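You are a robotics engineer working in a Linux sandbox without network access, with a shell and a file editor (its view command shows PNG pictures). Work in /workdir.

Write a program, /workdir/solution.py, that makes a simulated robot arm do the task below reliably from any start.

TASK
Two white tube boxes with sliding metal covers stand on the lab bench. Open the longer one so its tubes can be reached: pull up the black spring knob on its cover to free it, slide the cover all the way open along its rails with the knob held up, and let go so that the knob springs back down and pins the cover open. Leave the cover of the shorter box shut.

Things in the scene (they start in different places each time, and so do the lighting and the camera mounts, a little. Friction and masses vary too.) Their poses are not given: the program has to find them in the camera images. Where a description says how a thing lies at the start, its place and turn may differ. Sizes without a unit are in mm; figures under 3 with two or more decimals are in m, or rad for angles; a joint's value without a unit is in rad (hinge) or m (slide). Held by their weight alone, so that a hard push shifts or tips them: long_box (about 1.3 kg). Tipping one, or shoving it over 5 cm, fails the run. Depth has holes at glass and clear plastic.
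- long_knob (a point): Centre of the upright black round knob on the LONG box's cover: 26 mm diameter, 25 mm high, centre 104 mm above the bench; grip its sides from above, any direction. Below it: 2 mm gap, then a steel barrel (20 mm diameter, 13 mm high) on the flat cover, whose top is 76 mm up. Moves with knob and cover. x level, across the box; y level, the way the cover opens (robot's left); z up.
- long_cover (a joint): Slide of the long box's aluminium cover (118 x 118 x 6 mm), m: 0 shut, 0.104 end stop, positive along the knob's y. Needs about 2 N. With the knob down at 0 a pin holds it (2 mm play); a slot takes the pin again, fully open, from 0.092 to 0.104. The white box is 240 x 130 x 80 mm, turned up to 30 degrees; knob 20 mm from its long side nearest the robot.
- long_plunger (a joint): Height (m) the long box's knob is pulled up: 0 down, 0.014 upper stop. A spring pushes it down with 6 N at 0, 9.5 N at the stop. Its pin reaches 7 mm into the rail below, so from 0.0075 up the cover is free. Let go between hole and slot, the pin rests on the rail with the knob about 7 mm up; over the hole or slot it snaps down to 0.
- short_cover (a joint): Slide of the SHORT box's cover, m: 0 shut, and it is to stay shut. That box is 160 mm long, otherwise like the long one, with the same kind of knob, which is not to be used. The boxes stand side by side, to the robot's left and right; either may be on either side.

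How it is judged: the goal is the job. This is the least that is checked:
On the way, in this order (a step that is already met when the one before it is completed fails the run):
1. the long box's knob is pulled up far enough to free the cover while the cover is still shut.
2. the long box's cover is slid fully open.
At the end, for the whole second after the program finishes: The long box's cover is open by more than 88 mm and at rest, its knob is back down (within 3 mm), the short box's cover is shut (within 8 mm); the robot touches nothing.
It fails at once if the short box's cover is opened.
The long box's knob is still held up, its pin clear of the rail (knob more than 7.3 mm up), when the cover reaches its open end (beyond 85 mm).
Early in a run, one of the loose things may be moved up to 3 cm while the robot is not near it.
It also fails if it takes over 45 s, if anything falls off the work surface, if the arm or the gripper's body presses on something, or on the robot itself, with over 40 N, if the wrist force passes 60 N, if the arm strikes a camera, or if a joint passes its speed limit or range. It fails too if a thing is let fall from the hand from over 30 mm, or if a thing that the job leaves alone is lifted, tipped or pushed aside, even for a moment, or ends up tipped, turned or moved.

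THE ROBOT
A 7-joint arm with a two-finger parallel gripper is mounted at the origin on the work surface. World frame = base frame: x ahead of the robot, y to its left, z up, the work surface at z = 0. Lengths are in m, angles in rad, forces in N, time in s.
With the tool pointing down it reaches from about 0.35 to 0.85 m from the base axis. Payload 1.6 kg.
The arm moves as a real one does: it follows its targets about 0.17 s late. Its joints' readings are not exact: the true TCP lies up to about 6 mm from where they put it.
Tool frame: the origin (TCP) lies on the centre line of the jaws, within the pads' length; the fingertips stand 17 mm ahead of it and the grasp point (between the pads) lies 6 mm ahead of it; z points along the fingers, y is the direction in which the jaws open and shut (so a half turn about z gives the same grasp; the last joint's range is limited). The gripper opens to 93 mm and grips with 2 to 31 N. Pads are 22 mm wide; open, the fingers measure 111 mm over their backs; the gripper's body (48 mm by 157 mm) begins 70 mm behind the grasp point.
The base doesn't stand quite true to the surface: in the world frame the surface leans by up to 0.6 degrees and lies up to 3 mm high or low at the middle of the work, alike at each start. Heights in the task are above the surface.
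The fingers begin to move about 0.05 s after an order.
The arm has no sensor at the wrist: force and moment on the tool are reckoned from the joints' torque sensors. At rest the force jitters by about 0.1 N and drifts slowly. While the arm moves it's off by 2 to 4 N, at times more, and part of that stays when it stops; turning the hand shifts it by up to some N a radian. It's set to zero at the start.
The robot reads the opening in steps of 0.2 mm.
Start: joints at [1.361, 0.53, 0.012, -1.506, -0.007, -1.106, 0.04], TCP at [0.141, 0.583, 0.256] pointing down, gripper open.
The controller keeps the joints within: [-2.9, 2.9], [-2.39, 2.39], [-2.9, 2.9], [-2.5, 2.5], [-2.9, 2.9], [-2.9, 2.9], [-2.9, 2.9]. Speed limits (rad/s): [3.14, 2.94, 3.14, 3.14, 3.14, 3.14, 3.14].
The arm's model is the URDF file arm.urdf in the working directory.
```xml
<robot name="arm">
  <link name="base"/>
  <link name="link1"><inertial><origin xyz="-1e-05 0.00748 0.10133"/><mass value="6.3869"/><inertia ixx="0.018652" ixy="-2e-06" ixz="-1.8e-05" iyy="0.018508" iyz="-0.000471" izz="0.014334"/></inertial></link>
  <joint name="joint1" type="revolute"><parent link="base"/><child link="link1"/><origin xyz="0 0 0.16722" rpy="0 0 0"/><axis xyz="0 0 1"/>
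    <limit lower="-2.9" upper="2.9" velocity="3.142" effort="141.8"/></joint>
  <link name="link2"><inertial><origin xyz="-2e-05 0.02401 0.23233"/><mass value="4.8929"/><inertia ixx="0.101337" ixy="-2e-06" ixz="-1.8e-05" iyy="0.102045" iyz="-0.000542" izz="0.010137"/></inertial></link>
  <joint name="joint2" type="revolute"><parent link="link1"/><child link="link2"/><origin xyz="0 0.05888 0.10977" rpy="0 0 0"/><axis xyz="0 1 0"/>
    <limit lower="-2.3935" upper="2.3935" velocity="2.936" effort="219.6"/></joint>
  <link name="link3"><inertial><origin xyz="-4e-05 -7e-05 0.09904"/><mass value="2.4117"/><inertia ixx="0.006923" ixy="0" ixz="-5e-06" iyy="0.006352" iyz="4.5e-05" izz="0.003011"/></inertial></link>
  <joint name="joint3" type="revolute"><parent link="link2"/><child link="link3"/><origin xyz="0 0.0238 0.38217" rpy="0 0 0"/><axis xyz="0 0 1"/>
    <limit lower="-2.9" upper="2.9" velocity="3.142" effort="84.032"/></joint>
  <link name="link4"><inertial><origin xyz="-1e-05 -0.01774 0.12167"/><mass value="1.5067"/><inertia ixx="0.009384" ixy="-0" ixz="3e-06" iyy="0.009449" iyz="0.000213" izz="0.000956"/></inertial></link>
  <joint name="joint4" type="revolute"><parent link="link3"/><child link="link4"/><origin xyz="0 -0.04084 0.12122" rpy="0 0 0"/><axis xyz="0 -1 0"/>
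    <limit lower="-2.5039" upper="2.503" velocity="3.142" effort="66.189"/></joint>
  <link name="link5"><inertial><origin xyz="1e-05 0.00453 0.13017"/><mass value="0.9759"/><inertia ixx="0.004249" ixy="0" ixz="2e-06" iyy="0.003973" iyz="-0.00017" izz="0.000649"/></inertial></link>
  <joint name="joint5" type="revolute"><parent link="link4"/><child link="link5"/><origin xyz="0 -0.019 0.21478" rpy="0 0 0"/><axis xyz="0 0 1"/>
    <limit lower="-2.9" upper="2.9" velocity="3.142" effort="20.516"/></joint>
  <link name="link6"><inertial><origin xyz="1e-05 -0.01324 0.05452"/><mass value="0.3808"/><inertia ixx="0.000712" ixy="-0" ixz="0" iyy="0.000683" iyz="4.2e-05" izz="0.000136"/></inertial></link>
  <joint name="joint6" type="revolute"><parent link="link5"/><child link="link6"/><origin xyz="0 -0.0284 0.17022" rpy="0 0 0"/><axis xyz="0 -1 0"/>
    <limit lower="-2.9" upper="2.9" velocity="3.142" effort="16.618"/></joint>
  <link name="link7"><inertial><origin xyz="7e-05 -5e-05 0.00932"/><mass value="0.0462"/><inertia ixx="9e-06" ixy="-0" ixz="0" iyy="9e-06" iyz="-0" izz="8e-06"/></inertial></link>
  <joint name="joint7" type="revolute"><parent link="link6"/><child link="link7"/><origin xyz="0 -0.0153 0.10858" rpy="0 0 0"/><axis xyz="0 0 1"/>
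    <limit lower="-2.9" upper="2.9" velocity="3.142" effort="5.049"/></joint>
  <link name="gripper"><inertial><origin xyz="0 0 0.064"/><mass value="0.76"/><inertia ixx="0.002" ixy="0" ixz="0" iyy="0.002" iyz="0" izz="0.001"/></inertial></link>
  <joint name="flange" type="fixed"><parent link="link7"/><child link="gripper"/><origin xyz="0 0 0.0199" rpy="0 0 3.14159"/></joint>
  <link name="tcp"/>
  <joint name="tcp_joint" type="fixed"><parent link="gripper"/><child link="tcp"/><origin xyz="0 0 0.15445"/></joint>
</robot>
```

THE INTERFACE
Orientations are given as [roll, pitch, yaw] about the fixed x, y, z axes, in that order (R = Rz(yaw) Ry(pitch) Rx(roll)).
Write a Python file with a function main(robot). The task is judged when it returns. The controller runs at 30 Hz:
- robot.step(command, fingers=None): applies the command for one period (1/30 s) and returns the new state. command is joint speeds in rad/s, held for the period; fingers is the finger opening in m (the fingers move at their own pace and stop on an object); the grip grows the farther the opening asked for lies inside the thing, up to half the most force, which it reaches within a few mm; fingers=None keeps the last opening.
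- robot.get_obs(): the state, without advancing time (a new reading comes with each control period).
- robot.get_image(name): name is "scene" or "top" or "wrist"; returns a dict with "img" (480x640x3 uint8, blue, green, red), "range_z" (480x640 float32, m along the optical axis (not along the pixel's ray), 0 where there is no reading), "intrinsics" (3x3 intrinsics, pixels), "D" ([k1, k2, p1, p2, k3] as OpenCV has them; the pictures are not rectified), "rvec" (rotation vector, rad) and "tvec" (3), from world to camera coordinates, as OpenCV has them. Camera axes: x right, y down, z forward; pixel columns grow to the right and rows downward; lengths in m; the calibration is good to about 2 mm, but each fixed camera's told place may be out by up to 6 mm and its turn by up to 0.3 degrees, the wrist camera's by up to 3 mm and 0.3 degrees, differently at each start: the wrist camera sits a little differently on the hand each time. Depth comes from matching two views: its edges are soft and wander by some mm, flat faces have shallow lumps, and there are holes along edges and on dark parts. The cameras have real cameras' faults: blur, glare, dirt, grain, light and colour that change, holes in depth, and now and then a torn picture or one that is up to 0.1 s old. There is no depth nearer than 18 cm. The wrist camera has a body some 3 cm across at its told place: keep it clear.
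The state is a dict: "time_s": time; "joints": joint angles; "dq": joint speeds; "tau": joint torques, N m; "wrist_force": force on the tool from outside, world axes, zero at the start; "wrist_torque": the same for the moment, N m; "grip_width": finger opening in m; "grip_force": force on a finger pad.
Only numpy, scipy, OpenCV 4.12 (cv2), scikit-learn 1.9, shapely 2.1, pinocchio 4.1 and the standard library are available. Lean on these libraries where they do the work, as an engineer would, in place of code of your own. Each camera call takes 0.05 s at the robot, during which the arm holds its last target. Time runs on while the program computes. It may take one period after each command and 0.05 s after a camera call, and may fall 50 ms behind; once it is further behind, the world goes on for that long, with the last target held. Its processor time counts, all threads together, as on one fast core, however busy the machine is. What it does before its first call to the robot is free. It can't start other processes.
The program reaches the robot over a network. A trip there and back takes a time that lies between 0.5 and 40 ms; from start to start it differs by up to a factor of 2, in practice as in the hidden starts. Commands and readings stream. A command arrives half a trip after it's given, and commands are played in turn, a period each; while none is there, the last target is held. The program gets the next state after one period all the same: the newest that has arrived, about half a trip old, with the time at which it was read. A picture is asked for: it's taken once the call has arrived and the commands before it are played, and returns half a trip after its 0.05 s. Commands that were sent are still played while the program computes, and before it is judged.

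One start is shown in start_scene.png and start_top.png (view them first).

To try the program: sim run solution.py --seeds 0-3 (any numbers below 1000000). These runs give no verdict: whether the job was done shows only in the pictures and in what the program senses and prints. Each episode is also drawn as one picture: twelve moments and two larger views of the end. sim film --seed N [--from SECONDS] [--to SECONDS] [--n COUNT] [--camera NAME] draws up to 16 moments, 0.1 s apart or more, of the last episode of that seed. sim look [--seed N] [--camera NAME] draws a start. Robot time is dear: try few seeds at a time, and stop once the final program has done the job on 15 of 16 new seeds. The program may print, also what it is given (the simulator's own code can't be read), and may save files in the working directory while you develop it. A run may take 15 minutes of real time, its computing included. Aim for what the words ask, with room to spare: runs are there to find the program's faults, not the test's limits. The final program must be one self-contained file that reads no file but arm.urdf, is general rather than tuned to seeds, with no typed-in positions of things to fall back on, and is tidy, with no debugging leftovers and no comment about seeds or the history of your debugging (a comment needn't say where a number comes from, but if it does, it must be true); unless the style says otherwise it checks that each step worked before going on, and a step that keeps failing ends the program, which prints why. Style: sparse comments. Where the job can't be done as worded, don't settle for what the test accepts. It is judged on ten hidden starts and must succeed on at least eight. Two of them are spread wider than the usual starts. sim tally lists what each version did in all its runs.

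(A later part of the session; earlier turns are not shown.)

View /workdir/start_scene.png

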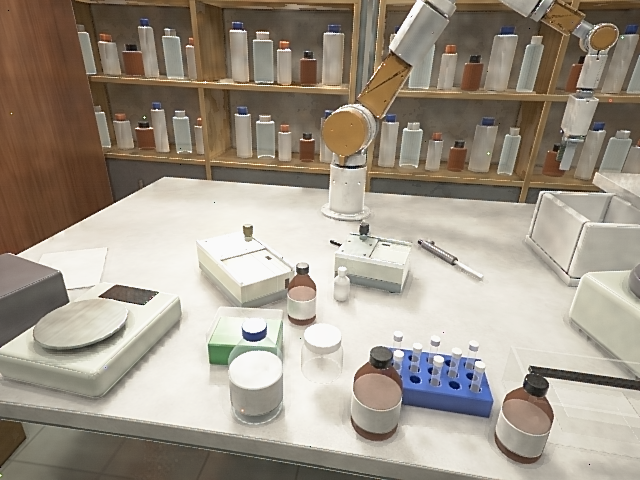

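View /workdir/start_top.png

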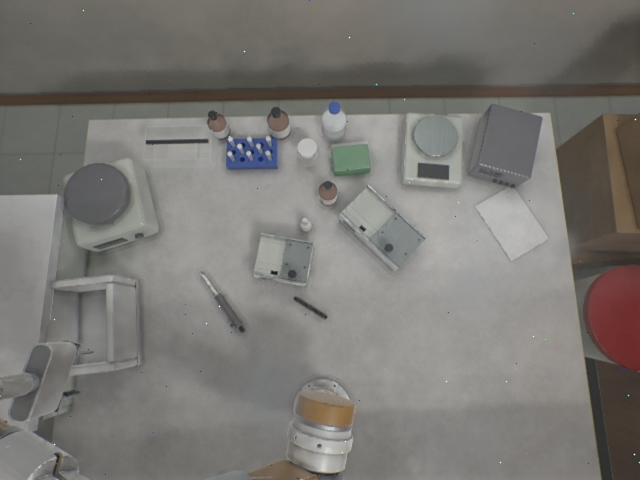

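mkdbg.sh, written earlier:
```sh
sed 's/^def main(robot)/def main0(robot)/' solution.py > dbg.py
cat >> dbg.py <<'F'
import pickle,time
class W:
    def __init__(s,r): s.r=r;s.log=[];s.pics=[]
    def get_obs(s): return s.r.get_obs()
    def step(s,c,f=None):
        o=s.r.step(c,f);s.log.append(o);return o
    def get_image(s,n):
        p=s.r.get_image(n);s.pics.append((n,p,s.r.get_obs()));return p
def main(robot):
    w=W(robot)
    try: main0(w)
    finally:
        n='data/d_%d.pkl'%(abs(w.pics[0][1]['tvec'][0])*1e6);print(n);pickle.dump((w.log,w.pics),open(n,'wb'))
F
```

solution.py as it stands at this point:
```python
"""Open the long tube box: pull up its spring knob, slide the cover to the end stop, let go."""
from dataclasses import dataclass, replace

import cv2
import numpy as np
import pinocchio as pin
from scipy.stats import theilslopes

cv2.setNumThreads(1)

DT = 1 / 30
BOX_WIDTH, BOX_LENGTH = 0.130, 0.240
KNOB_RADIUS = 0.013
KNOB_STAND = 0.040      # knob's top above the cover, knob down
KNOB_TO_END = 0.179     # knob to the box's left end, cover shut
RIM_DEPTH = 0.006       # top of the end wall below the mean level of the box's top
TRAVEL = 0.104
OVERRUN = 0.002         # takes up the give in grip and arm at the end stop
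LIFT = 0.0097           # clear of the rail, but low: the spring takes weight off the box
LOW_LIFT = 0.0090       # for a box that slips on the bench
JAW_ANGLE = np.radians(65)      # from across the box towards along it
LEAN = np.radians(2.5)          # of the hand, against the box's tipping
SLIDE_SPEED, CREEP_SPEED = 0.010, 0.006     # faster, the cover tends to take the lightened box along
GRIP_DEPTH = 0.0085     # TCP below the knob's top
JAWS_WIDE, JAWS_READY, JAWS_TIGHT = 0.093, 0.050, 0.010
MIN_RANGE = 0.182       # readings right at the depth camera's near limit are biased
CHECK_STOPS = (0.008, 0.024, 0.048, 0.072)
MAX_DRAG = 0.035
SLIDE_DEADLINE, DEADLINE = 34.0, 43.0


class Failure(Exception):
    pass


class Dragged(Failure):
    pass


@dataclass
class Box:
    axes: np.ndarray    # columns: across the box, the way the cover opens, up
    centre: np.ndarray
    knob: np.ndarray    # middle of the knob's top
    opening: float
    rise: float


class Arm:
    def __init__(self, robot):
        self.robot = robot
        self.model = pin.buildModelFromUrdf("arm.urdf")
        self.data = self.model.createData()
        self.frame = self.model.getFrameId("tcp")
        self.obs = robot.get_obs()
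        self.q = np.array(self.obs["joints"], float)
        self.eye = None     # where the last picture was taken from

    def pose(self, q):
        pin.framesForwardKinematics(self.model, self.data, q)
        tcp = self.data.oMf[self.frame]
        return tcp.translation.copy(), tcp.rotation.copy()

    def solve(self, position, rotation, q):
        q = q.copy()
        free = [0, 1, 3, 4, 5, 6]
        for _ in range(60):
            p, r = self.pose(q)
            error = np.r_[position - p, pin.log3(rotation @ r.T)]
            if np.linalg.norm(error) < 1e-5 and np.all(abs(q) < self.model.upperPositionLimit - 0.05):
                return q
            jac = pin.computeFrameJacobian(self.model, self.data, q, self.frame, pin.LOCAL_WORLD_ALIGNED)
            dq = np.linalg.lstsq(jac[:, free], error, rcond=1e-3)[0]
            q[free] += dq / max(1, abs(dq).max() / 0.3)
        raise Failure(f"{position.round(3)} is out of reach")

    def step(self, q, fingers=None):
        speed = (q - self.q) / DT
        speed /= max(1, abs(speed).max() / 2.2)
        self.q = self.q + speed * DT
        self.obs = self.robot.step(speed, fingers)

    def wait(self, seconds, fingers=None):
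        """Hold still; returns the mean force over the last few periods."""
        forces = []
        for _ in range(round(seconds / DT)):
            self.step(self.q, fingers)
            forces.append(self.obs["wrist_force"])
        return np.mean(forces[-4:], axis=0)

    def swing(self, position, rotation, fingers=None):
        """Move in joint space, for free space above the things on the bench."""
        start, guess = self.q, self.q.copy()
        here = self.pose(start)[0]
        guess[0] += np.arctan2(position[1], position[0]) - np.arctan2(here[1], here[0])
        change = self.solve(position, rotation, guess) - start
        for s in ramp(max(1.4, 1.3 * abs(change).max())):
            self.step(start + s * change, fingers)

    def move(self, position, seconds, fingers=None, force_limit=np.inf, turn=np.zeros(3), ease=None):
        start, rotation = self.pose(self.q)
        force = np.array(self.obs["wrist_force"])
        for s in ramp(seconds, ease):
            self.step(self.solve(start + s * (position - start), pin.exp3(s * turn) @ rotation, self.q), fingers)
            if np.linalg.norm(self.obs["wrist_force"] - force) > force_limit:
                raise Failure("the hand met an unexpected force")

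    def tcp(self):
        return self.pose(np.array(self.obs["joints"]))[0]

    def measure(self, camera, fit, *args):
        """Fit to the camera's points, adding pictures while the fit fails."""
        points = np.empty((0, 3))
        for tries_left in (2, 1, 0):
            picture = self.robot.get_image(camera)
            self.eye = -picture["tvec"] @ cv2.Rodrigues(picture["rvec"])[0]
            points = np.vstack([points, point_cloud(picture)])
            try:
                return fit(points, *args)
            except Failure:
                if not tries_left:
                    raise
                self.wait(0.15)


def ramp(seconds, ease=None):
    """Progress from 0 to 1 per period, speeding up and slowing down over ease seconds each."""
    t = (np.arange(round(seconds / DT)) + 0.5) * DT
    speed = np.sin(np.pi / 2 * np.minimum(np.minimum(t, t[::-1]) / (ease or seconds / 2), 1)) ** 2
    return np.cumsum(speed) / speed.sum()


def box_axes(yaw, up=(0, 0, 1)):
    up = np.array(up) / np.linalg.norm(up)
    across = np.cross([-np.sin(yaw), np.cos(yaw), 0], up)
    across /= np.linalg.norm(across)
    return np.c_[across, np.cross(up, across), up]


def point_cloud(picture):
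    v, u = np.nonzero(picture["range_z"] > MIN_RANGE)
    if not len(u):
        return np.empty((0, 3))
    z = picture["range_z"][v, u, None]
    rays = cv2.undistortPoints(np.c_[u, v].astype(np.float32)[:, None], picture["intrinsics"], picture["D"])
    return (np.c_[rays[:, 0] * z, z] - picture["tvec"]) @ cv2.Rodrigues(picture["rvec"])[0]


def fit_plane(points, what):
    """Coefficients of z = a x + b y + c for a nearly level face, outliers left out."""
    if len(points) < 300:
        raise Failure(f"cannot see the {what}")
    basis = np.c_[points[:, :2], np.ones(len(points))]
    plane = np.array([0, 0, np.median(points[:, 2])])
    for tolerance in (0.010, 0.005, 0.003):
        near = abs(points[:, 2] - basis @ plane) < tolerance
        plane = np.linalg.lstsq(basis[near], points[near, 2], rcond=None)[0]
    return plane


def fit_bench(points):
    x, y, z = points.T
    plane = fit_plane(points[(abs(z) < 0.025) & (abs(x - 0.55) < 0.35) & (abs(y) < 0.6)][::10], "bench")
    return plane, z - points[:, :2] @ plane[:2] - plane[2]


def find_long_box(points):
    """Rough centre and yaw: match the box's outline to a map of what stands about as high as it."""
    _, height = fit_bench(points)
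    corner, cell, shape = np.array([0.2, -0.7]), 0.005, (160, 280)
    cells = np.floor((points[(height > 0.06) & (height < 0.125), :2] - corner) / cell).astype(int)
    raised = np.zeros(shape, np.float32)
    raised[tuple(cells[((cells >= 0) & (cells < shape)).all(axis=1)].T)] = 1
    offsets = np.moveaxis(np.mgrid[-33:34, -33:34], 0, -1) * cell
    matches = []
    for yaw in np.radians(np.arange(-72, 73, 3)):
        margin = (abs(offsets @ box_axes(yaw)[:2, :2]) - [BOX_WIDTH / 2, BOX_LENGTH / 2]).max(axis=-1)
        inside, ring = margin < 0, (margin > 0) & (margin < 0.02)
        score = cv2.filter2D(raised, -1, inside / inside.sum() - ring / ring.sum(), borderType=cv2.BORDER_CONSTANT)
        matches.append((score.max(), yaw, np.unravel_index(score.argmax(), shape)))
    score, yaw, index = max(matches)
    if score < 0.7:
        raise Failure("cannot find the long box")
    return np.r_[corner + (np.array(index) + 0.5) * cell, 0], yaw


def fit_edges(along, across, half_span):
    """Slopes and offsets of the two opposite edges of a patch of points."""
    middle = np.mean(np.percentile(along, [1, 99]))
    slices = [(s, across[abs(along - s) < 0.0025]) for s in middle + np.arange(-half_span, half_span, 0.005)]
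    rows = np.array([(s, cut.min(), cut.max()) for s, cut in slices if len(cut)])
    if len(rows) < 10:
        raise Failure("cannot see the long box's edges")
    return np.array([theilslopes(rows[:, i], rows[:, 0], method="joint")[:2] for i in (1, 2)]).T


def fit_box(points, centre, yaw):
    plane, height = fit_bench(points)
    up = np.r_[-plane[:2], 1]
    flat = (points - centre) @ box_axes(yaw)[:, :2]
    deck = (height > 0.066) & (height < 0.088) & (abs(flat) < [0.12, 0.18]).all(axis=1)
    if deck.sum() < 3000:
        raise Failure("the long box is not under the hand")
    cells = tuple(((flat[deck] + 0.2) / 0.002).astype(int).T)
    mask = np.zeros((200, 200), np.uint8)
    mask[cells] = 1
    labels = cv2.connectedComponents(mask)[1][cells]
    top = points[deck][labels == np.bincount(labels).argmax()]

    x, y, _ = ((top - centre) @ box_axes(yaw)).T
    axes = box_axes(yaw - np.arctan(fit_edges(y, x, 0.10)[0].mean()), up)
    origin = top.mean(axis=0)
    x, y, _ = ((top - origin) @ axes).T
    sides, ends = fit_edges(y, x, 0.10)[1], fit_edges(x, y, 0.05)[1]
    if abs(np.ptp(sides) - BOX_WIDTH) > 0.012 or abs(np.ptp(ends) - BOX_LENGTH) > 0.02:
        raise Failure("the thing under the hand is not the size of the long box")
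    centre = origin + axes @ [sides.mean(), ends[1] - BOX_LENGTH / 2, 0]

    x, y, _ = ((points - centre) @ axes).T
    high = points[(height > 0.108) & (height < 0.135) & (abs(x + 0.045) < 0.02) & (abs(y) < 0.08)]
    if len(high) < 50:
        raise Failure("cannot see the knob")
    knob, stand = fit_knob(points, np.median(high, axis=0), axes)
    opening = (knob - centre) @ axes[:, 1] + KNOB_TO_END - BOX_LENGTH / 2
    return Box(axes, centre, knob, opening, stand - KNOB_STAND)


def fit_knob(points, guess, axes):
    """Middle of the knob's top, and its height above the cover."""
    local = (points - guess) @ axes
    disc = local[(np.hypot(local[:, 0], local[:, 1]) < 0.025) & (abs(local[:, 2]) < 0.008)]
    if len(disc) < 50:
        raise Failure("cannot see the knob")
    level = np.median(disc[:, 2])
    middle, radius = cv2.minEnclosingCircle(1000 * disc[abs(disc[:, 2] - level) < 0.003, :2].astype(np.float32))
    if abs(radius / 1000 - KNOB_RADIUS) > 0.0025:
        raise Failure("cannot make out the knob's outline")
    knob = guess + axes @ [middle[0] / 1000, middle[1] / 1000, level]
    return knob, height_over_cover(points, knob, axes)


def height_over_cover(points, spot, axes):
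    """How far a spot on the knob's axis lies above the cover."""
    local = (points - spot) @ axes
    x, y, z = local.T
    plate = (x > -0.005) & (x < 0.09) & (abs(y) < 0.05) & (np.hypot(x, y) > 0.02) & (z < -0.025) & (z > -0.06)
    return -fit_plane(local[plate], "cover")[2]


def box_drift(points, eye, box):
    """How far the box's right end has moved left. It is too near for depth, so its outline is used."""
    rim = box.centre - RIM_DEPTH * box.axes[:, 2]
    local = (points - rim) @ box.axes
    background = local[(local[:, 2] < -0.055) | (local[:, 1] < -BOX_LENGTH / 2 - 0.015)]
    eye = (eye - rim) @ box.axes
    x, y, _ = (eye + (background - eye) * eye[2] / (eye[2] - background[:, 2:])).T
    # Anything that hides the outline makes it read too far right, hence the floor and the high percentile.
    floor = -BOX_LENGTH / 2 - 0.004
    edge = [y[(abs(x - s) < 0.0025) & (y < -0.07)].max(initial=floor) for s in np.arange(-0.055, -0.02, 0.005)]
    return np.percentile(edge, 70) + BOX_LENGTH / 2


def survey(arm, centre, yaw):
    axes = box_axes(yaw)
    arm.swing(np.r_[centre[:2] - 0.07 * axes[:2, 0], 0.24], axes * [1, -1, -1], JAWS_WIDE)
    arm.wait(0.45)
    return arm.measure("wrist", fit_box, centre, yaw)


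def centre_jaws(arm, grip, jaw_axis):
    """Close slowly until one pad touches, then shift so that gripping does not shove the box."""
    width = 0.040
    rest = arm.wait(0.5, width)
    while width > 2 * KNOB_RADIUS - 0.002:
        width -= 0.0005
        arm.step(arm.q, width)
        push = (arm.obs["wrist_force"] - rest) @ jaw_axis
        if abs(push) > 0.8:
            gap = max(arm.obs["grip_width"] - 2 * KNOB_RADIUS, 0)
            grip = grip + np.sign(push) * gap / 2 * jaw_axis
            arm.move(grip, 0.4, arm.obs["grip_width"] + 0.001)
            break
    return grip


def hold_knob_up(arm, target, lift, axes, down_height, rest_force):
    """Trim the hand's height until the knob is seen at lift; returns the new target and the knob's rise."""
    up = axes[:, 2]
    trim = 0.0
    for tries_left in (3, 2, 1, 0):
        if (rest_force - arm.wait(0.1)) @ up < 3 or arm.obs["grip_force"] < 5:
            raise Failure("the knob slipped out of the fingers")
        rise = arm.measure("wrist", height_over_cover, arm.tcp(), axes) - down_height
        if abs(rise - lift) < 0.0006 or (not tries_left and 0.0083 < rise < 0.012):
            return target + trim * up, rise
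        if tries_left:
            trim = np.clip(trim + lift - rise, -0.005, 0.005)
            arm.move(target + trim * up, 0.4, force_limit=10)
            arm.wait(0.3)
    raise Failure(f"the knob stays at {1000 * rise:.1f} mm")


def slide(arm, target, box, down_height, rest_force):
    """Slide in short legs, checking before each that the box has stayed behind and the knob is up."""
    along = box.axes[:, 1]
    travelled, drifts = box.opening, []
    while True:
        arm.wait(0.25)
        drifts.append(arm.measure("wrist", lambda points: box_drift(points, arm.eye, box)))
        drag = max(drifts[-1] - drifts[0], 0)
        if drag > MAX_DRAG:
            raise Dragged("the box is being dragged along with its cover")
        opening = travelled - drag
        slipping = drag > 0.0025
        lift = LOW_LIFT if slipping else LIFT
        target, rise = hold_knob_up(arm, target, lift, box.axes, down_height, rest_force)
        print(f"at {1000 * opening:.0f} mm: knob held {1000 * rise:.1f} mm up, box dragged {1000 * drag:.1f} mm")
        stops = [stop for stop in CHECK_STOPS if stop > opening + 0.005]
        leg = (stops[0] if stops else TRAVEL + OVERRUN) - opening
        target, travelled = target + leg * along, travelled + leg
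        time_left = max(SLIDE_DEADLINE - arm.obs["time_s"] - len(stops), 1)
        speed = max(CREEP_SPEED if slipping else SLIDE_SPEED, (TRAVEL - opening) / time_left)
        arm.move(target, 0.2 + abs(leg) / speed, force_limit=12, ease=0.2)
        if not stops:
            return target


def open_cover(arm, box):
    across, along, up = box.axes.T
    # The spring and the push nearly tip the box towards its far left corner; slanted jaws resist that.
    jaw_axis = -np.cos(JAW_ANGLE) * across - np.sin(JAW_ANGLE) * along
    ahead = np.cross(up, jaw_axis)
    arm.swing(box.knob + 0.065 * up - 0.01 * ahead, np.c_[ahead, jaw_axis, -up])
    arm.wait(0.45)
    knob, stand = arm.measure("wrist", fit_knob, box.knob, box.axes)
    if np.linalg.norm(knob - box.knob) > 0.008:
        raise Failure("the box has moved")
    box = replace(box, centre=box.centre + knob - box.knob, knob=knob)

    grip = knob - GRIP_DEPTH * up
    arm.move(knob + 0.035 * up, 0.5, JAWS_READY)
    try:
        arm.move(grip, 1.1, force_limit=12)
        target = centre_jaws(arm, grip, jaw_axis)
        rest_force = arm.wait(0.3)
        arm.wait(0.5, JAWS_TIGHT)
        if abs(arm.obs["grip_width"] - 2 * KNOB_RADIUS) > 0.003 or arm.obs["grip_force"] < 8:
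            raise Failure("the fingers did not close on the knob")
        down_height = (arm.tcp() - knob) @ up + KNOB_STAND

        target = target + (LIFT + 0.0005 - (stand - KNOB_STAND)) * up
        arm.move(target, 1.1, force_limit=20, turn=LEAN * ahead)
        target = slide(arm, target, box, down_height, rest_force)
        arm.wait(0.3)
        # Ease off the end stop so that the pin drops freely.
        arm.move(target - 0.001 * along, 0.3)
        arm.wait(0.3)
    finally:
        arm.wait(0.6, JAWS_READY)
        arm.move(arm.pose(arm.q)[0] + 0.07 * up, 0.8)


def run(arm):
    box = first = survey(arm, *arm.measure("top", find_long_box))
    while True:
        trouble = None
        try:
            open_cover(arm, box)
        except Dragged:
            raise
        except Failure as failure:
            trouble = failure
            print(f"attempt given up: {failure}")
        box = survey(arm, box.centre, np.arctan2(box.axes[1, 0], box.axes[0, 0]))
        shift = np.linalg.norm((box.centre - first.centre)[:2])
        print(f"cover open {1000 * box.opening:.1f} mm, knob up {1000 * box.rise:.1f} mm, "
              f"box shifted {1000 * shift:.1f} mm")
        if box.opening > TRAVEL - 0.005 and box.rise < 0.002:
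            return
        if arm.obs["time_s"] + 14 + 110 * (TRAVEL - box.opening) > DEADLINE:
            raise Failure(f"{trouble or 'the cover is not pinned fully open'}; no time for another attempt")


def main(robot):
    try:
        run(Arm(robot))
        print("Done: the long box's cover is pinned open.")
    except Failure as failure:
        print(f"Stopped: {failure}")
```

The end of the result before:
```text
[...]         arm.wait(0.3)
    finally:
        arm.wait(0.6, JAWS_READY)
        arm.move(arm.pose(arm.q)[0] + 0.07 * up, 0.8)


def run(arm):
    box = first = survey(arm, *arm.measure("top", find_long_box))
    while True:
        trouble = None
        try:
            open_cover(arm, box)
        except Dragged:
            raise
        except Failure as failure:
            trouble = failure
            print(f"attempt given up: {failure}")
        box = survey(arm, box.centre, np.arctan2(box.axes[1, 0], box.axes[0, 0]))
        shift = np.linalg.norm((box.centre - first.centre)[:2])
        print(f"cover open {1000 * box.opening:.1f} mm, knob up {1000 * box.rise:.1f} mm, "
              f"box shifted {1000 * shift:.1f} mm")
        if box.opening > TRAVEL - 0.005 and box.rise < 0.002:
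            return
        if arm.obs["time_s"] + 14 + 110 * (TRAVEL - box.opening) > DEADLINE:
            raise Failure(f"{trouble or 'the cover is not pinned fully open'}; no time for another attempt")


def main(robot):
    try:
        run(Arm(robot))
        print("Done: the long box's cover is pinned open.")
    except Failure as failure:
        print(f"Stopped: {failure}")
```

```bash
cd /workdir; sed -i 's/centre\[:2\] - 0.07 \* axes\[:2, 0\], 0.24\]/centre[:2] - 0.06 * axes[:2, 0], 0.255]/' solution.py
python - <<'E'
s=open('solution.py').read()
a='''    box = first = survey(arm, *arm.measure("top", find_long_box))
'''
assert a in s
s=s.replace(a,'''    c,y=arm.measure("top", find_long_box)
    box = first = survey(arm, c-.033*box_axes(y)[:,0],y+.1)
    box=replace(box,knob=box.knob+[.02,.02,0],centre=box.centre+[.02,.02,0])
''')
open('inj.py','w').write(s)
E
sim run inj.py --seeds 15; sim run solution.py --seeds 100-107
```

```text
seed 15: ran (33.47 s, 0.13 s of it while the program computed)
  peaks (forces smoothed over 0.04 s; joint_speed as a share of its limit): {'wrist_N': 9.52, 'joint_speed': 0.48}
  printed:
    attempt given up: cannot make out the knob's outline
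    cover open 0.4 mm, knob up -0.0 mm, box shifted 0.7 mm
    at 0 mm: knob held 9.6 mm up, box dragged 0.0 mm
    at 8 mm: knob held 9.8 mm up, box dragged 0.5 mm
    at 24 mm: knob held 10.0 mm up, box dragged 0.3 mm
    at 48 mm: knob held 10.2 mm up, box dragged 0.2 mm
    at 72 mm: knob held 9.8 mm up, box dragged 0.2 mm
    cover open 102.2 mm, knob up 0.3 mm, box shifted 2.2 mm
    Done: the long box's cover is pinned open.
seed 15 drawn, picture: /workdir/pics/film_34_15.png
1 run
seed 100: ran (29.42 s, 0.13 s of it while the program computed)
  peaks (forces smoothed over 0.04 s; joint_speed as a share of its limit): {'wrist_N': 9.38, 'joint_speed': 0.39}
  printed:
    at 0 mm: knob held 10.2 mm up, box dragged 0.0 mm
    at 8 mm: knob held 10.3 mm up, box dragged 0.2 mm
    at 24 mm: knob held 9.7 mm up, box dragged 0.2 mm
    at 48 mm: knob held 9.8 mm up, box dragged 0.5 mm
    at 72 mm: knob held 9.9 mm up, box dragged 0.4 mm
    cover open 103.1 mm, knob up -0.0 mm, box shifted 2.0 mm
    Done: the long box's cover is pinned open.
seed 101: ran (30.54 s, 0.12 s of it while the program computed)
  peaks (forces smoothed over 0.04 s; joint_speed as a share of its limit): {'wrist_N': 9.5, 'joint_speed': 0.48}
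  printed:
    at -0 mm: knob held 10.1 mm up, box dragged 0.0 mm
    at 8 mm: knob held 10.3 mm up, box dragged 0.1 mm
    at 24 mm: knob held 9.8 mm up, box dragged 0.1 mm
    at 48 mm: knob held 9.8 mm up, box dragged 0.2 mm
    at 72 mm: knob held 9.8 mm up, box dragged 0.5 mm
    cover open 102.9 mm, knob up -0.0 mm, box shifted 3.2 mm
    Done: the long box's cover is pinned open.
seed 102: ran (29.71 s, 0.12 s of it while the program computed)
  peaks (forces smoothed over 0.04 s; joint_speed as a share of its limit): {'wrist_N': 9.19, 'joint_speed': 0.32}
  printed:
    at 0 mm: knob held 10.0 mm up, box dragged 0.0 mm
    at 6 mm: knob held 9.8 mm up, box dragged 2.1 mm
    at 24 mm: knob held 10.0 mm up, box dragged 1.9 mm
    at 48 mm: knob held 9.8 mm up, box dragged 1.9 mm
    at 71 mm: knob held 9.7 mm up, box dragged 2.4 mm
    cover open 102.9 mm, knob up -0.0 mm, box shifted 3.9 mm
    Done: the long box's cover is pinned open.
seed 103: ran (30.64 s, 0.12 s of it while the program computed)
  peaks (forces smoothed over 0.04 s; joint_speed as a share of its limit): {'wrist_N': 9.33, 'joint_speed': 0.49}
  printed:
    at -0 mm: knob held 10.0 mm up, box dragged 0.0 mm
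    at 8 mm: knob held 9.6 mm up, box dragged 0.4 mm
    at 24 mm: knob held 9.8 mm up, box dragged 0.5 mm
    at 48 mm: knob held 10.0 mm up, box dragged 0.6 mm
    at 72 mm: knob held 9.9 mm up, box dragged 0.8 mm
    cover open 102.7 mm, knob up -0.0 mm, box shifted 3.0 mm
    Done: the long box's cover is pinned open.
seed 104: ran (29.52 s, 0.17 s of it while the program computed)
  peaks (forces smoothed over 0.04 s; joint_speed as a share of its limit): {'wrist_N': 9.17, 'joint_speed': 0.44}
  printed:
    at -0 mm: knob held 10.1 mm up, box dragged 0.0 mm
    at 7 mm: knob held 10.1 mm up, box dragged 0.9 mm
    at 24 mm: knob held 10.1 mm up, box dragged 1.0 mm
    at 48 mm: knob held 9.8 mm up, box dragged 1.0 mm
    at 72 mm: knob held 9.8 mm up, box dragged 0.8 mm
    cover open 102.9 mm, knob up -0.0 mm, box shifted 3.0 mm
    Done: the long box's cover is pinned open.
seed 105: ran (29.87 s, 0.17 s of it while the program computed)
  peaks (forces smoothed over 0.04 s; joint_speed as a share of its limit): {'wrist_N': 9.14, 'joint_speed': 0.37}
  printed:
    at -0 mm: knob held 10.0 mm up, box dragged 0.0 mm
    at 7 mm: knob held 9.9 mm up, box dragged 0.8 mm
    at 24 mm: knob held 10.2 mm up, box dragged 0.9 mm
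    at 48 mm: knob held 9.7 mm up, box dragged 0.9 mm
    at 72 mm: knob held 10.0 mm up, box dragged 1.0 mm
    cover open 102.9 mm, knob up 0.1 mm, box shifted 2.8 mm
    Done: the long box's cover is pinned open.
seed 106: ran (29.61 s, 0.2 s of it while the program computed)
  peaks (forces smoothed over 0.04 s; joint_speed as a share of its limit): {'wrist_N': 9.25, 'joint_speed': 0.49}
  printed:
    at -2 mm: knob held 9.4 mm up, box dragged 0.0 mm
    at 8 mm: knob held 9.2 mm up, box dragged 0.4 mm
    at 24 mm: knob held 9.4 mm up, box dragged 0.5 mm
    at 48 mm: knob held 9.8 mm up, box dragged 0.4 mm
    at 72 mm: knob held 10.1 mm up, box dragged 0.1 mm
    cover open 102.8 mm, knob up 0.0 mm, box shifted 3.4 mm
    Done: the long box's cover is pinned open.
seed 107: ran (29.69 s, 0.13 s of it while the program computed)
  peaks (forces smoothed over 0.04 s; joint_speed as a share of its limit): {'wrist_N': 9.44, 'joint_speed': 0.39}
  printed:
    at -1 mm: knob held 10.2 mm up, box dragged 0.0 mm
    at 8 mm: knob held 10.1 mm up, box dragged 0.5 mm
    at 24 mm: knob held 10.2 mm up, box dragged 0.4 mm
    at 48 mm: knob held 9.7 mm up, box dragged 0.5 mm
    at 72 mm: knob held 10.0 mm up, box dragged 0.6 mm
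    cover open 103.5 mm, knob up -0.1 mm, box shifted 2.8 mm
    Done: the long box's cover is pinned open.
seed 100 drawn, picture: /workdir/pics/film_42_100.png
seed 101 drawn, picture: /workdir/pics/film_42_101.png
seed 102 drawn, picture: /workdir/pics/film_42_102.png
seed 103 drawn, picture: /workdir/pics/film_42_103.png
seed 104 drawn, picture: /workdir/pics/film_42_104.png
seed 105 drawn, picture: /workdir/pics/film_42_105.png
seed 106 drawn, picture: /workdir/pics/film_42_106.png
seed 107 drawn, picture: /workdir/pics/film_42_107.png
8 run
```

```bash
cd /workdir; sim run solution.py --seeds 108-115 | tee last.txt; python - <<'E'
import cv2,numpy as np,glob
ims=[cv2.resize(cv2.imread(sorted(glob.glob(f'pics/film_*_{s}.png'))[-1])[675:],(660,248)) for s in range(100,116)]
ims+= [ims[0]*0]*2
cv2.imwrite('a.png',np.vstack([np.hstack(ims[i:i+3]) for i in range(0,18,3)]))
E
sim tally
```

View /workdir/a.png

View /workdir/pics/film_42_102.png

```text
seed 108: ran (29.68 s, 0.19 s of it while the program computed)
  peaks (forces smoothed over 0.04 s; joint_speed as a share of its limit): {'wrist_N': 9.36, 'joint_speed': 0.41}
  printed:
    at -1 mm: knob held 9.9 mm up, box dragged 0.0 mm
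    at 7 mm: knob held 10.0 mm up, box dragged 0.8 mm
    at 24 mm: knob held 10.0 mm up, box dragged 0.7 mm
    at 48 mm: knob held 10.2 mm up, box dragged 0.6 mm
    at 72 mm: knob held 9.8 mm up, box dragged 0.3 mm
    cover open 102.7 mm, knob up 0.2 mm, box shifted 2.7 mm
    Done: the long box's cover is pinned open.
seed 109: ran (33.16 s, 0.13 s of it while the program computed)
  peaks (forces smoothed over 0.04 s; joint_speed as a share of its limit): {'wrist_N': 9.18, 'joint_speed': 0.49}
  printed:
    at -0 mm: knob held 9.9 mm up, box dragged 0.0 mm
    at 6 mm: knob held 9.6 mm up, box dragged 1.7 mm
    at 24 mm: knob held 9.8 mm up, box dragged 1.9 mm
    at 48 mm: knob held 10.2 mm up, box dragged 2.0 mm
    at 71 mm: knob held 9.1 mm up, box dragged 2.6 mm
    cover open 102.8 mm, knob up 0.5 mm, box shifted 4.7 mm
    Done: the long box's cover is pinned open.
seed 110: ran (30.89 s, 0.2 s of it while the program computed)
  peaks (forces smoothed over 0.04 s; joint_speed as a share of its limit): {'wrist_N': 9.39, 'joint_speed': 0.48}
  printed:
    at -1 mm: knob held 10.1 mm up, box dragged 0.0 mm
    at 8 mm: knob held 10.2 mm up, box dragged 0.0 mm
    at 24 mm: knob held 9.8 mm up, box dragged 0.0 mm
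    at 48 mm: knob held 9.8 mm up, box dragged 0.0 mm
    at 72 mm: knob held 9.7 mm up, box dragged 0.0 mm
    cover open 102.4 mm, knob up -0.1 mm, box shifted 3.0 mm
    Done: the long box's cover is pinned open.
seed 111: ran (30.52 s, 0.18 s of it while the program computed)
  peaks (forces smoothed over 0.04 s; joint_speed as a share of its limit): {'wrist_N': 9.33, 'joint_speed': 0.48}
  printed:
    at 1 mm: knob held 9.6 mm up, box dragged 0.0 mm
    at 8 mm: knob held 9.6 mm up, box dragged 0.2 mm
    at 24 mm: knob held 9.8 mm up, box dragged 0.2 mm
    at 48 mm: knob held 10.2 mm up, box dragged 0.5 mm
    at 72 mm: knob held 9.8 mm up, box dragged 0.8 mm
    cover open 102.8 mm, knob up -0.2 mm, box shifted 2.0 mm
    Done: the long box's cover is pinned open.
seed 112: ran (29.81 s, 0.12 s of it while the program computed)
  peaks (forces smoothed over 0.04 s; joint_speed as a share of its limit): {'wrist_N': 9.3, 'joint_speed': 0.35}
  printed:
    at -0 mm: knob held 10.2 mm up, box dragged 0.0 mm
    at 8 mm: knob held 10.1 mm up, box dragged 0.0 mm
    at 24 mm: knob held 9.8 mm up, box dragged 0.2 mm
    at 48 mm: knob held 10.1 mm up, box dragged 0.2 mm
    at 72 mm: knob held 10.2 mm up, box dragged 0.5 mm
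    cover open 103.1 mm, knob up 0.1 mm, box shifted 2.5 mm
    Done: the long box's cover is pinned open.
seed 113: ran (28.85 s, 0.17 s of it while the program computed)
  peaks (forces smoothed over 0.04 s; joint_speed as a share of its limit): {'wrist_N': 9.13, 'joint_speed': 0.33}
  printed:
    at -0 mm: knob held 9.7 mm up, box dragged 0.0 mm
    at 7 mm: knob held 9.3 mm up, box dragged 0.9 mm
    at 24 mm: knob held 9.4 mm up, box dragged 1.3 mm
    at 48 mm: knob held 9.6 mm up, box dragged 1.0 mm
    at 72 mm: knob held 9.9 mm up, box dragged 0.9 mm
    cover open 102.7 mm, knob up -0.0 mm, box shifted 2.3 mm
    Done: the long box's cover is pinned open.
seed 114: ran (29.97 s, 0.17 s of it while the program computed)
  peaks (forces smoothed over 0.04 s; joint_speed as a share of its limit): {'wrist_N': 9.29, 'joint_speed': 0.48}
  printed:
    at -1 mm: knob held 9.9 mm up, box dragged 0.0 mm
    at 7 mm: knob held 9.8 mm up, box dragged 0.9 mm
    at 24 mm: knob held 10.0 mm up, box dragged 0.6 mm
    at 48 mm: knob held 10.2 mm up, box dragged 0.7 mm
    at 72 mm: knob held 10.1 mm up, box dragged 0.9 mm
    cover open 102.7 mm, knob up 0.1 mm, box shifted 3.5 mm
    Done: the long box's cover is pinned open.
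seed 115: ran (31.55 s, 0.17 s of it while the program computed)
  peaks (forces smoothed over 0.04 s; joint_speed as a share of its limit): {'wrist_N': 9.46, 'joint_speed': 0.49}
  printed:
    at 0 mm: knob held 9.8 mm up, box dragged 0.0 mm
    at 8 mm: knob held 9.8 mm up, box dragged 0.2 mm
    at 24 mm: knob held 9.9 mm up, box dragged 0.4 mm
    at 48 mm: knob held 10.1 mm up, box dragged 0.6 mm
    at 72 mm: knob held 9.8 mm up, box dragged 0.8 mm
    cover open 103.4 mm, knob up -0.4 mm, box shifted 1.9 mm
    Done: the long box's cover is pinned open.
seed 108 drawn, picture: /workdir/pics/film_50_108.png
seed 109 drawn, picture: /workdir/pics/film_50_109.png
seed 110 drawn, picture: /workdir/pics/film_50_110.png
seed 111 drawn, picture: /workdir/pics/film_50_111.png
seed 112 drawn, picture: /workdir/pics/film_50_112.png
seed 113 drawn, picture: /workdir/pics/film_50_113.png
seed 114 drawn, picture: /workdir/pics/film_50_114.png
seed 115 drawn, picture: /workdir/pics/film_50_115.png
8 run
versions 1-4: 11 runs
version 5, dbg.py: 4 runs, on seeds 2-5; peak wrist force 10 N, highest fall 0 mm, largest shift of a thing to be left alone 0 mm
version 6, dbg.py: 1 runs, on seeds 4; peak wrist force 10 N, highest fall 0 mm, largest shift of a thing to be left alone 0 mm
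version 7, dbg.py: 6 runs, on seeds 6-11; peak wrist force 10 N, highest fall 0 mm, largest shift of a thing to be left alone 0 mm
version 8, dbg.py: 2 runs, on seeds 4,8; peak wrist force 10 N, highest fall 0 mm, largest shift of a thing to be left alone 0 mm
version 9, dbg.py: 4 runs, on seeds 8,12-14; peak wrist force 10 N, highest fall 0 mm, largest shift of a thing to be left alone 0 mm
version 10, dbg.py: 1 runs, on seeds 14; peak wrist force 9 N, highest fall 0 mm, largest shift of a thing to be left alone 0 mm
version 11, dbg2.py: 1 runs, on seeds 14; peak wrist force 9 N, highest fall 0 mm, largest shift of a thing to be left alone 0 mm
version 12, dbg.py: 1 runs, on seeds 14; peak wrist force 9 N, highest fall 0 mm, largest shift of a thing to be left alone 0 mm
version 13, dbg.py: 1 runs, on seeds 14; peak wrist force 9 N, highest fall 0 mm, largest shift of a thing to be left alone 0 mm
version 14, cal.py: 1 runs, on seeds 4; peak wrist force 9 N, highest fall 0 mm, largest shift of a thing to be left alone 0 mm
version 15, inj.py: 1 runs, on seeds 15; peak wrist force 10 N, highest fall 0 mm, largest shift of a thing to be left alone 0 mm
version 16, solution.py as it stands: 16 runs, on seeds 100-115; peak wrist force 10 N, highest fall 0 mm, largest shift of a thing to be left alone 0 mm
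```

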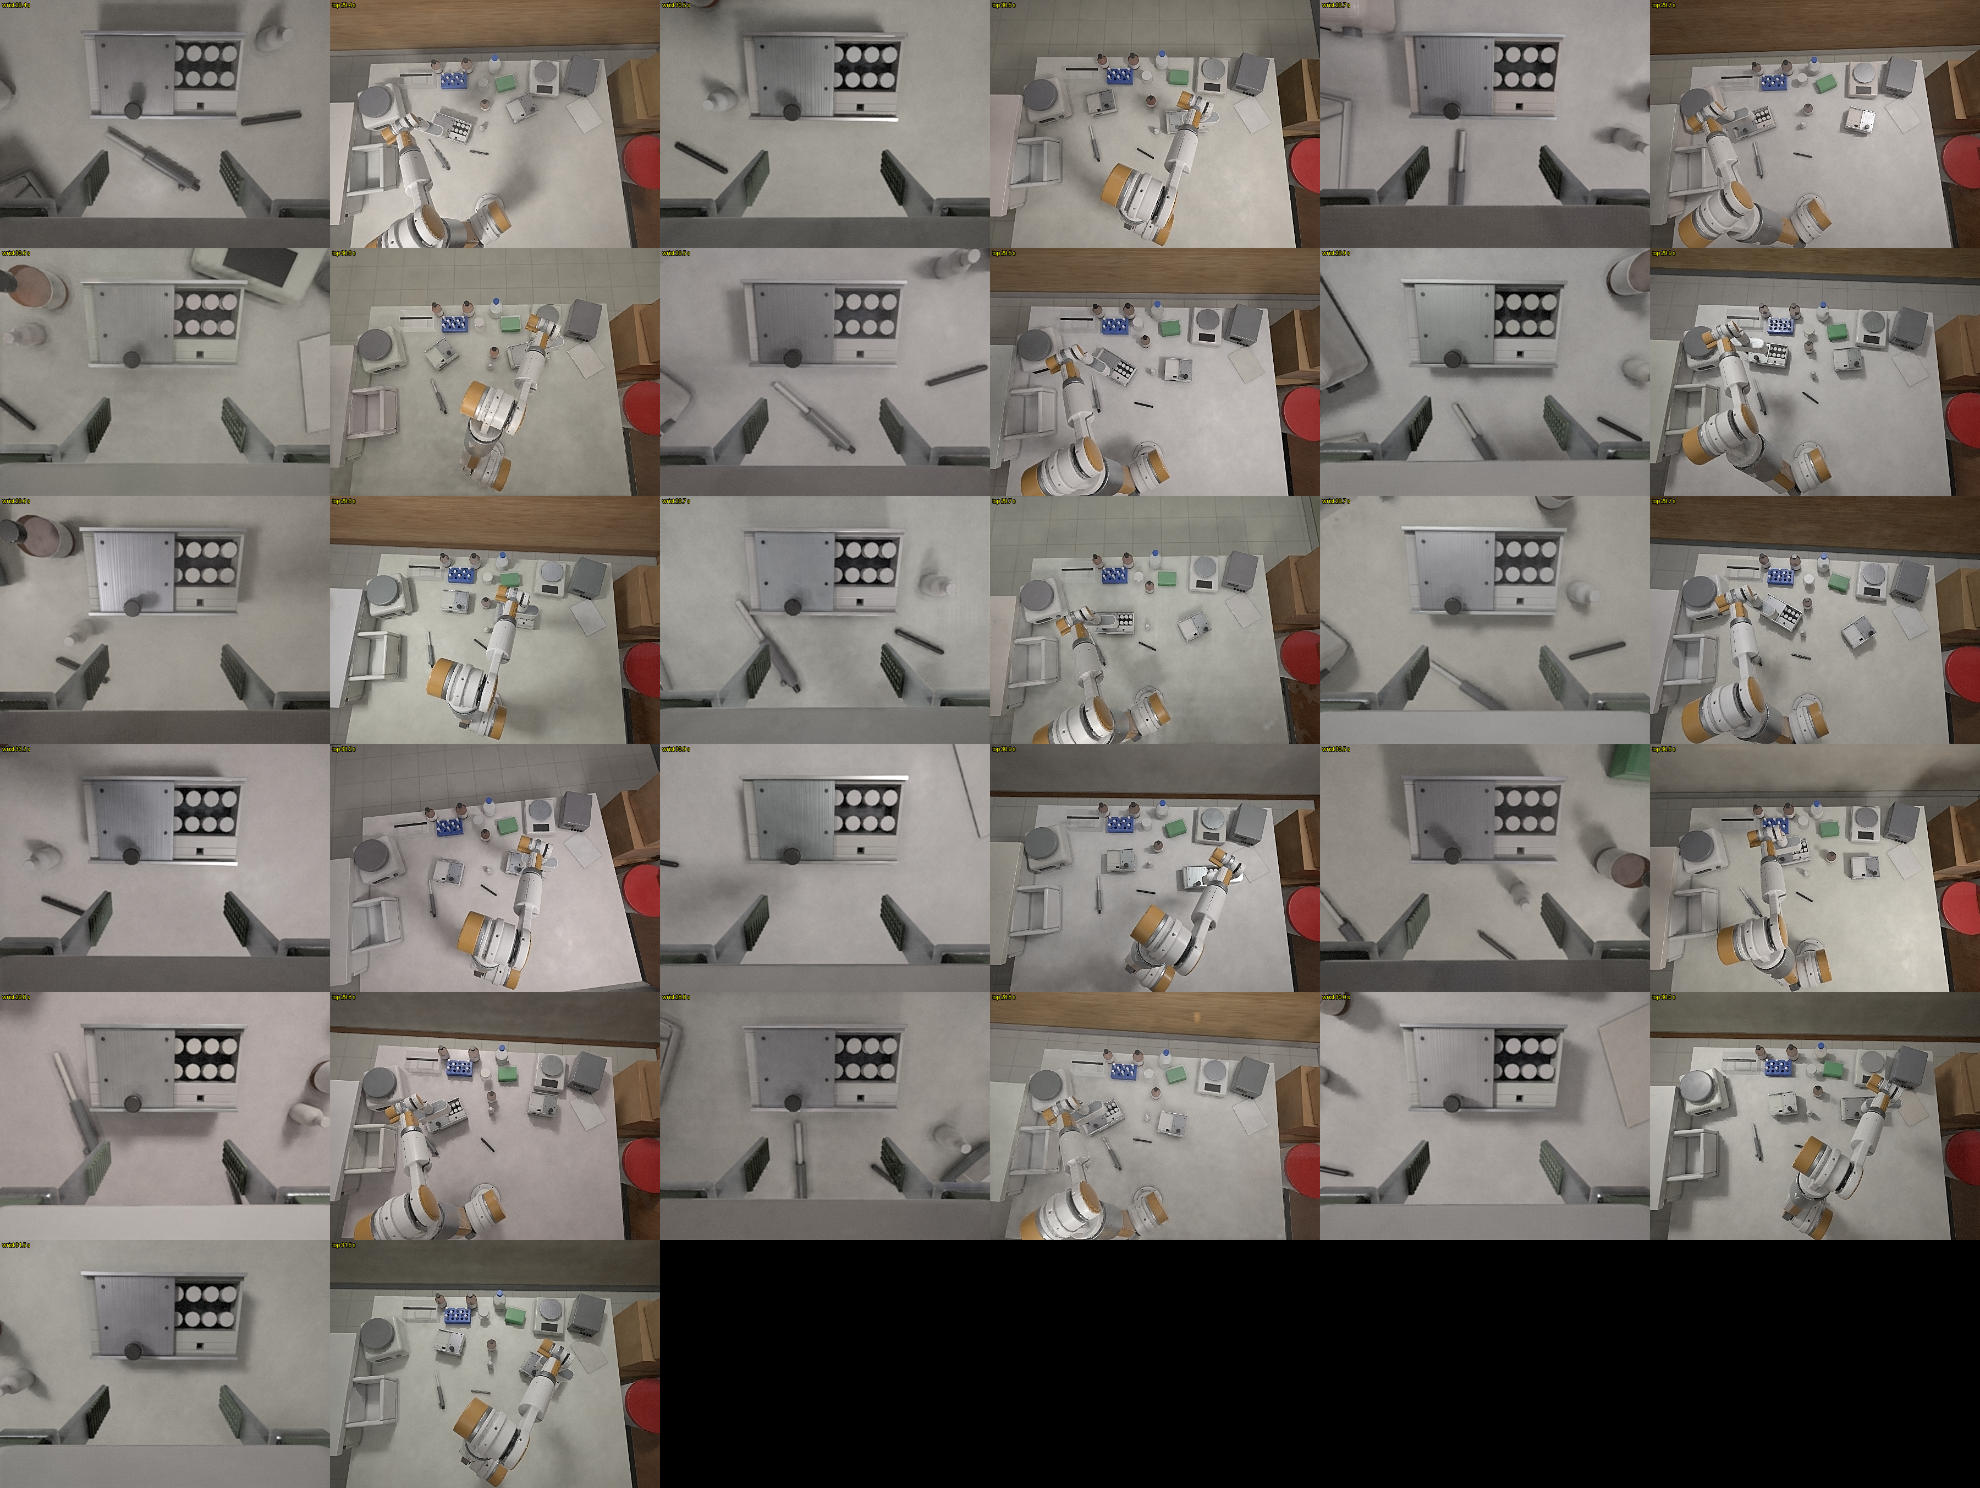

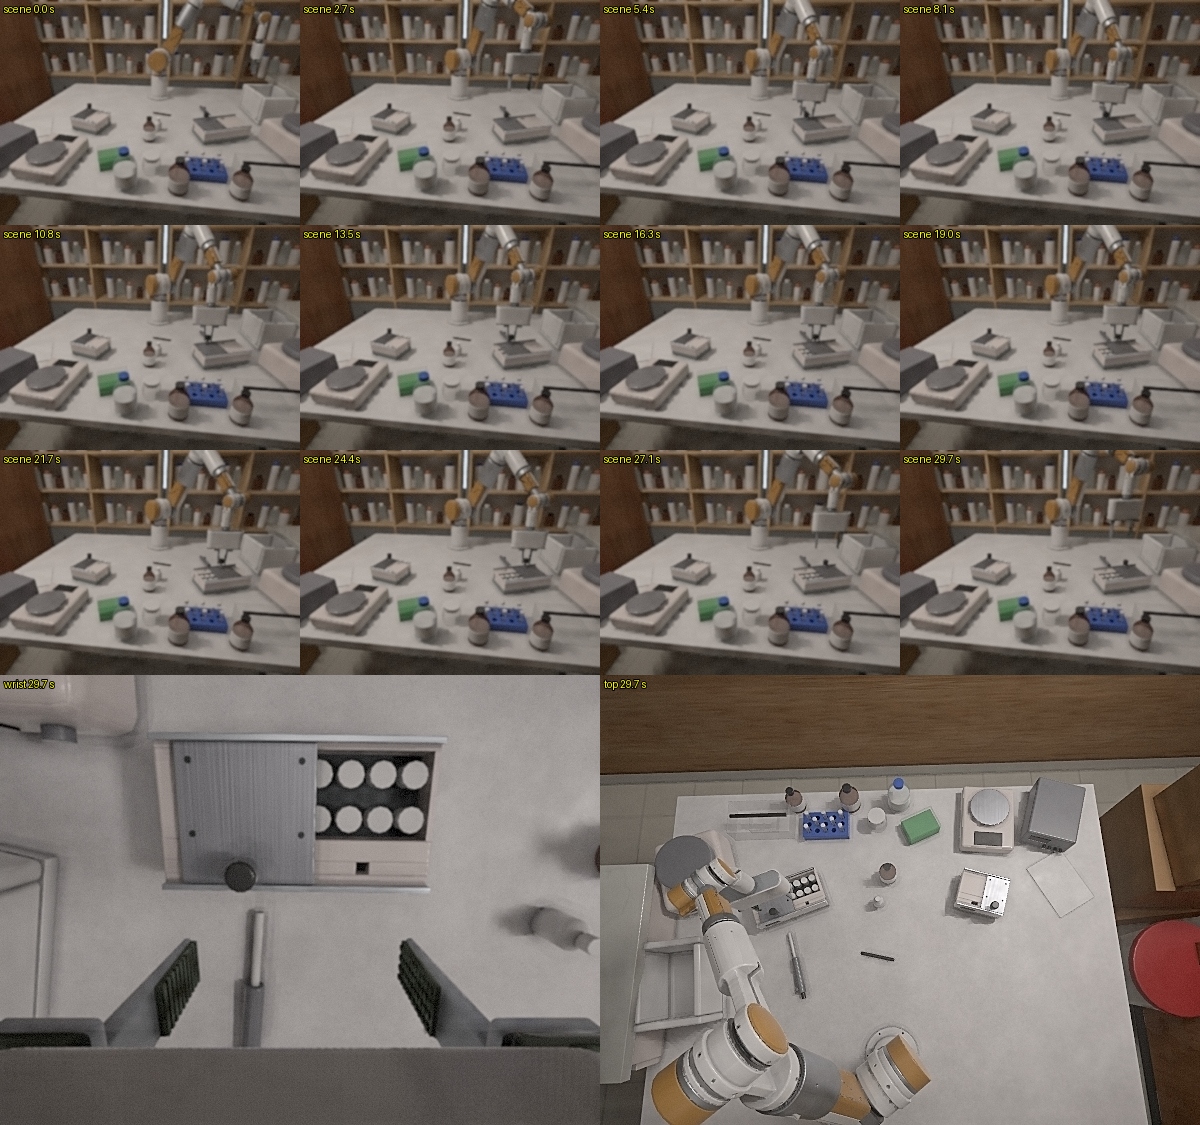

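```bash
cd /workdir; rm -rf data __pycache__ cap.py base.py e[123].py v*.py dbg*.py cal.py inj.py mkdbg.sh a.png b.png last.txt; ls; grep -n "#\|open(" solution.py
```

```text
arm.urdf
pics
solution.py
start_scene.png
start_top.png
14:KNOB_STAND = 0.040      # knob's top above the cover, knob down
15:KNOB_TO_END = 0.179     # knob to the box's left end, cover shut
16:RIM_DEPTH = 0.006       # top of the end wall below the mean level of the box's top
18:OVERRUN = 0.002         # takes up the give in grip and arm at the end stop
19:LIFT = 0.0097           # clear of the rail, but low: the spring takes weight off the box
20:LOW_LIFT = 0.0090       # for a box that slips on the bench
21:JAW_ANGLE = np.radians(65)      # from across the box towards along it
22:LEAN = np.radians(2.5)          # of the hand, against the box's tipping
23:SLIDE_SPEED, CREEP_SPEED = 0.010, 0.006     # faster, the cover tends to take the lightened box along
24:GRIP_DEPTH = 0.0085     # TCP below the knob's top
26:MIN_RANGE = 0.182       # readings right at the depth camera's near limit are biased
42:    axes: np.ndarray    # columns: across the box, the way the cover opens, up
44:    knob: np.ndarray    # middle of the knob's top
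57:        self.eye = None     # where the last picture was taken from
257:    # Anything that hides the outline makes it read too far right, hence the floor and the high percentile.
330:    # The spring and the push nearly tip the box towards its far left corner; slanted jaws resist that.
355:        # Ease off the end stop so that the pin drops freely.
```

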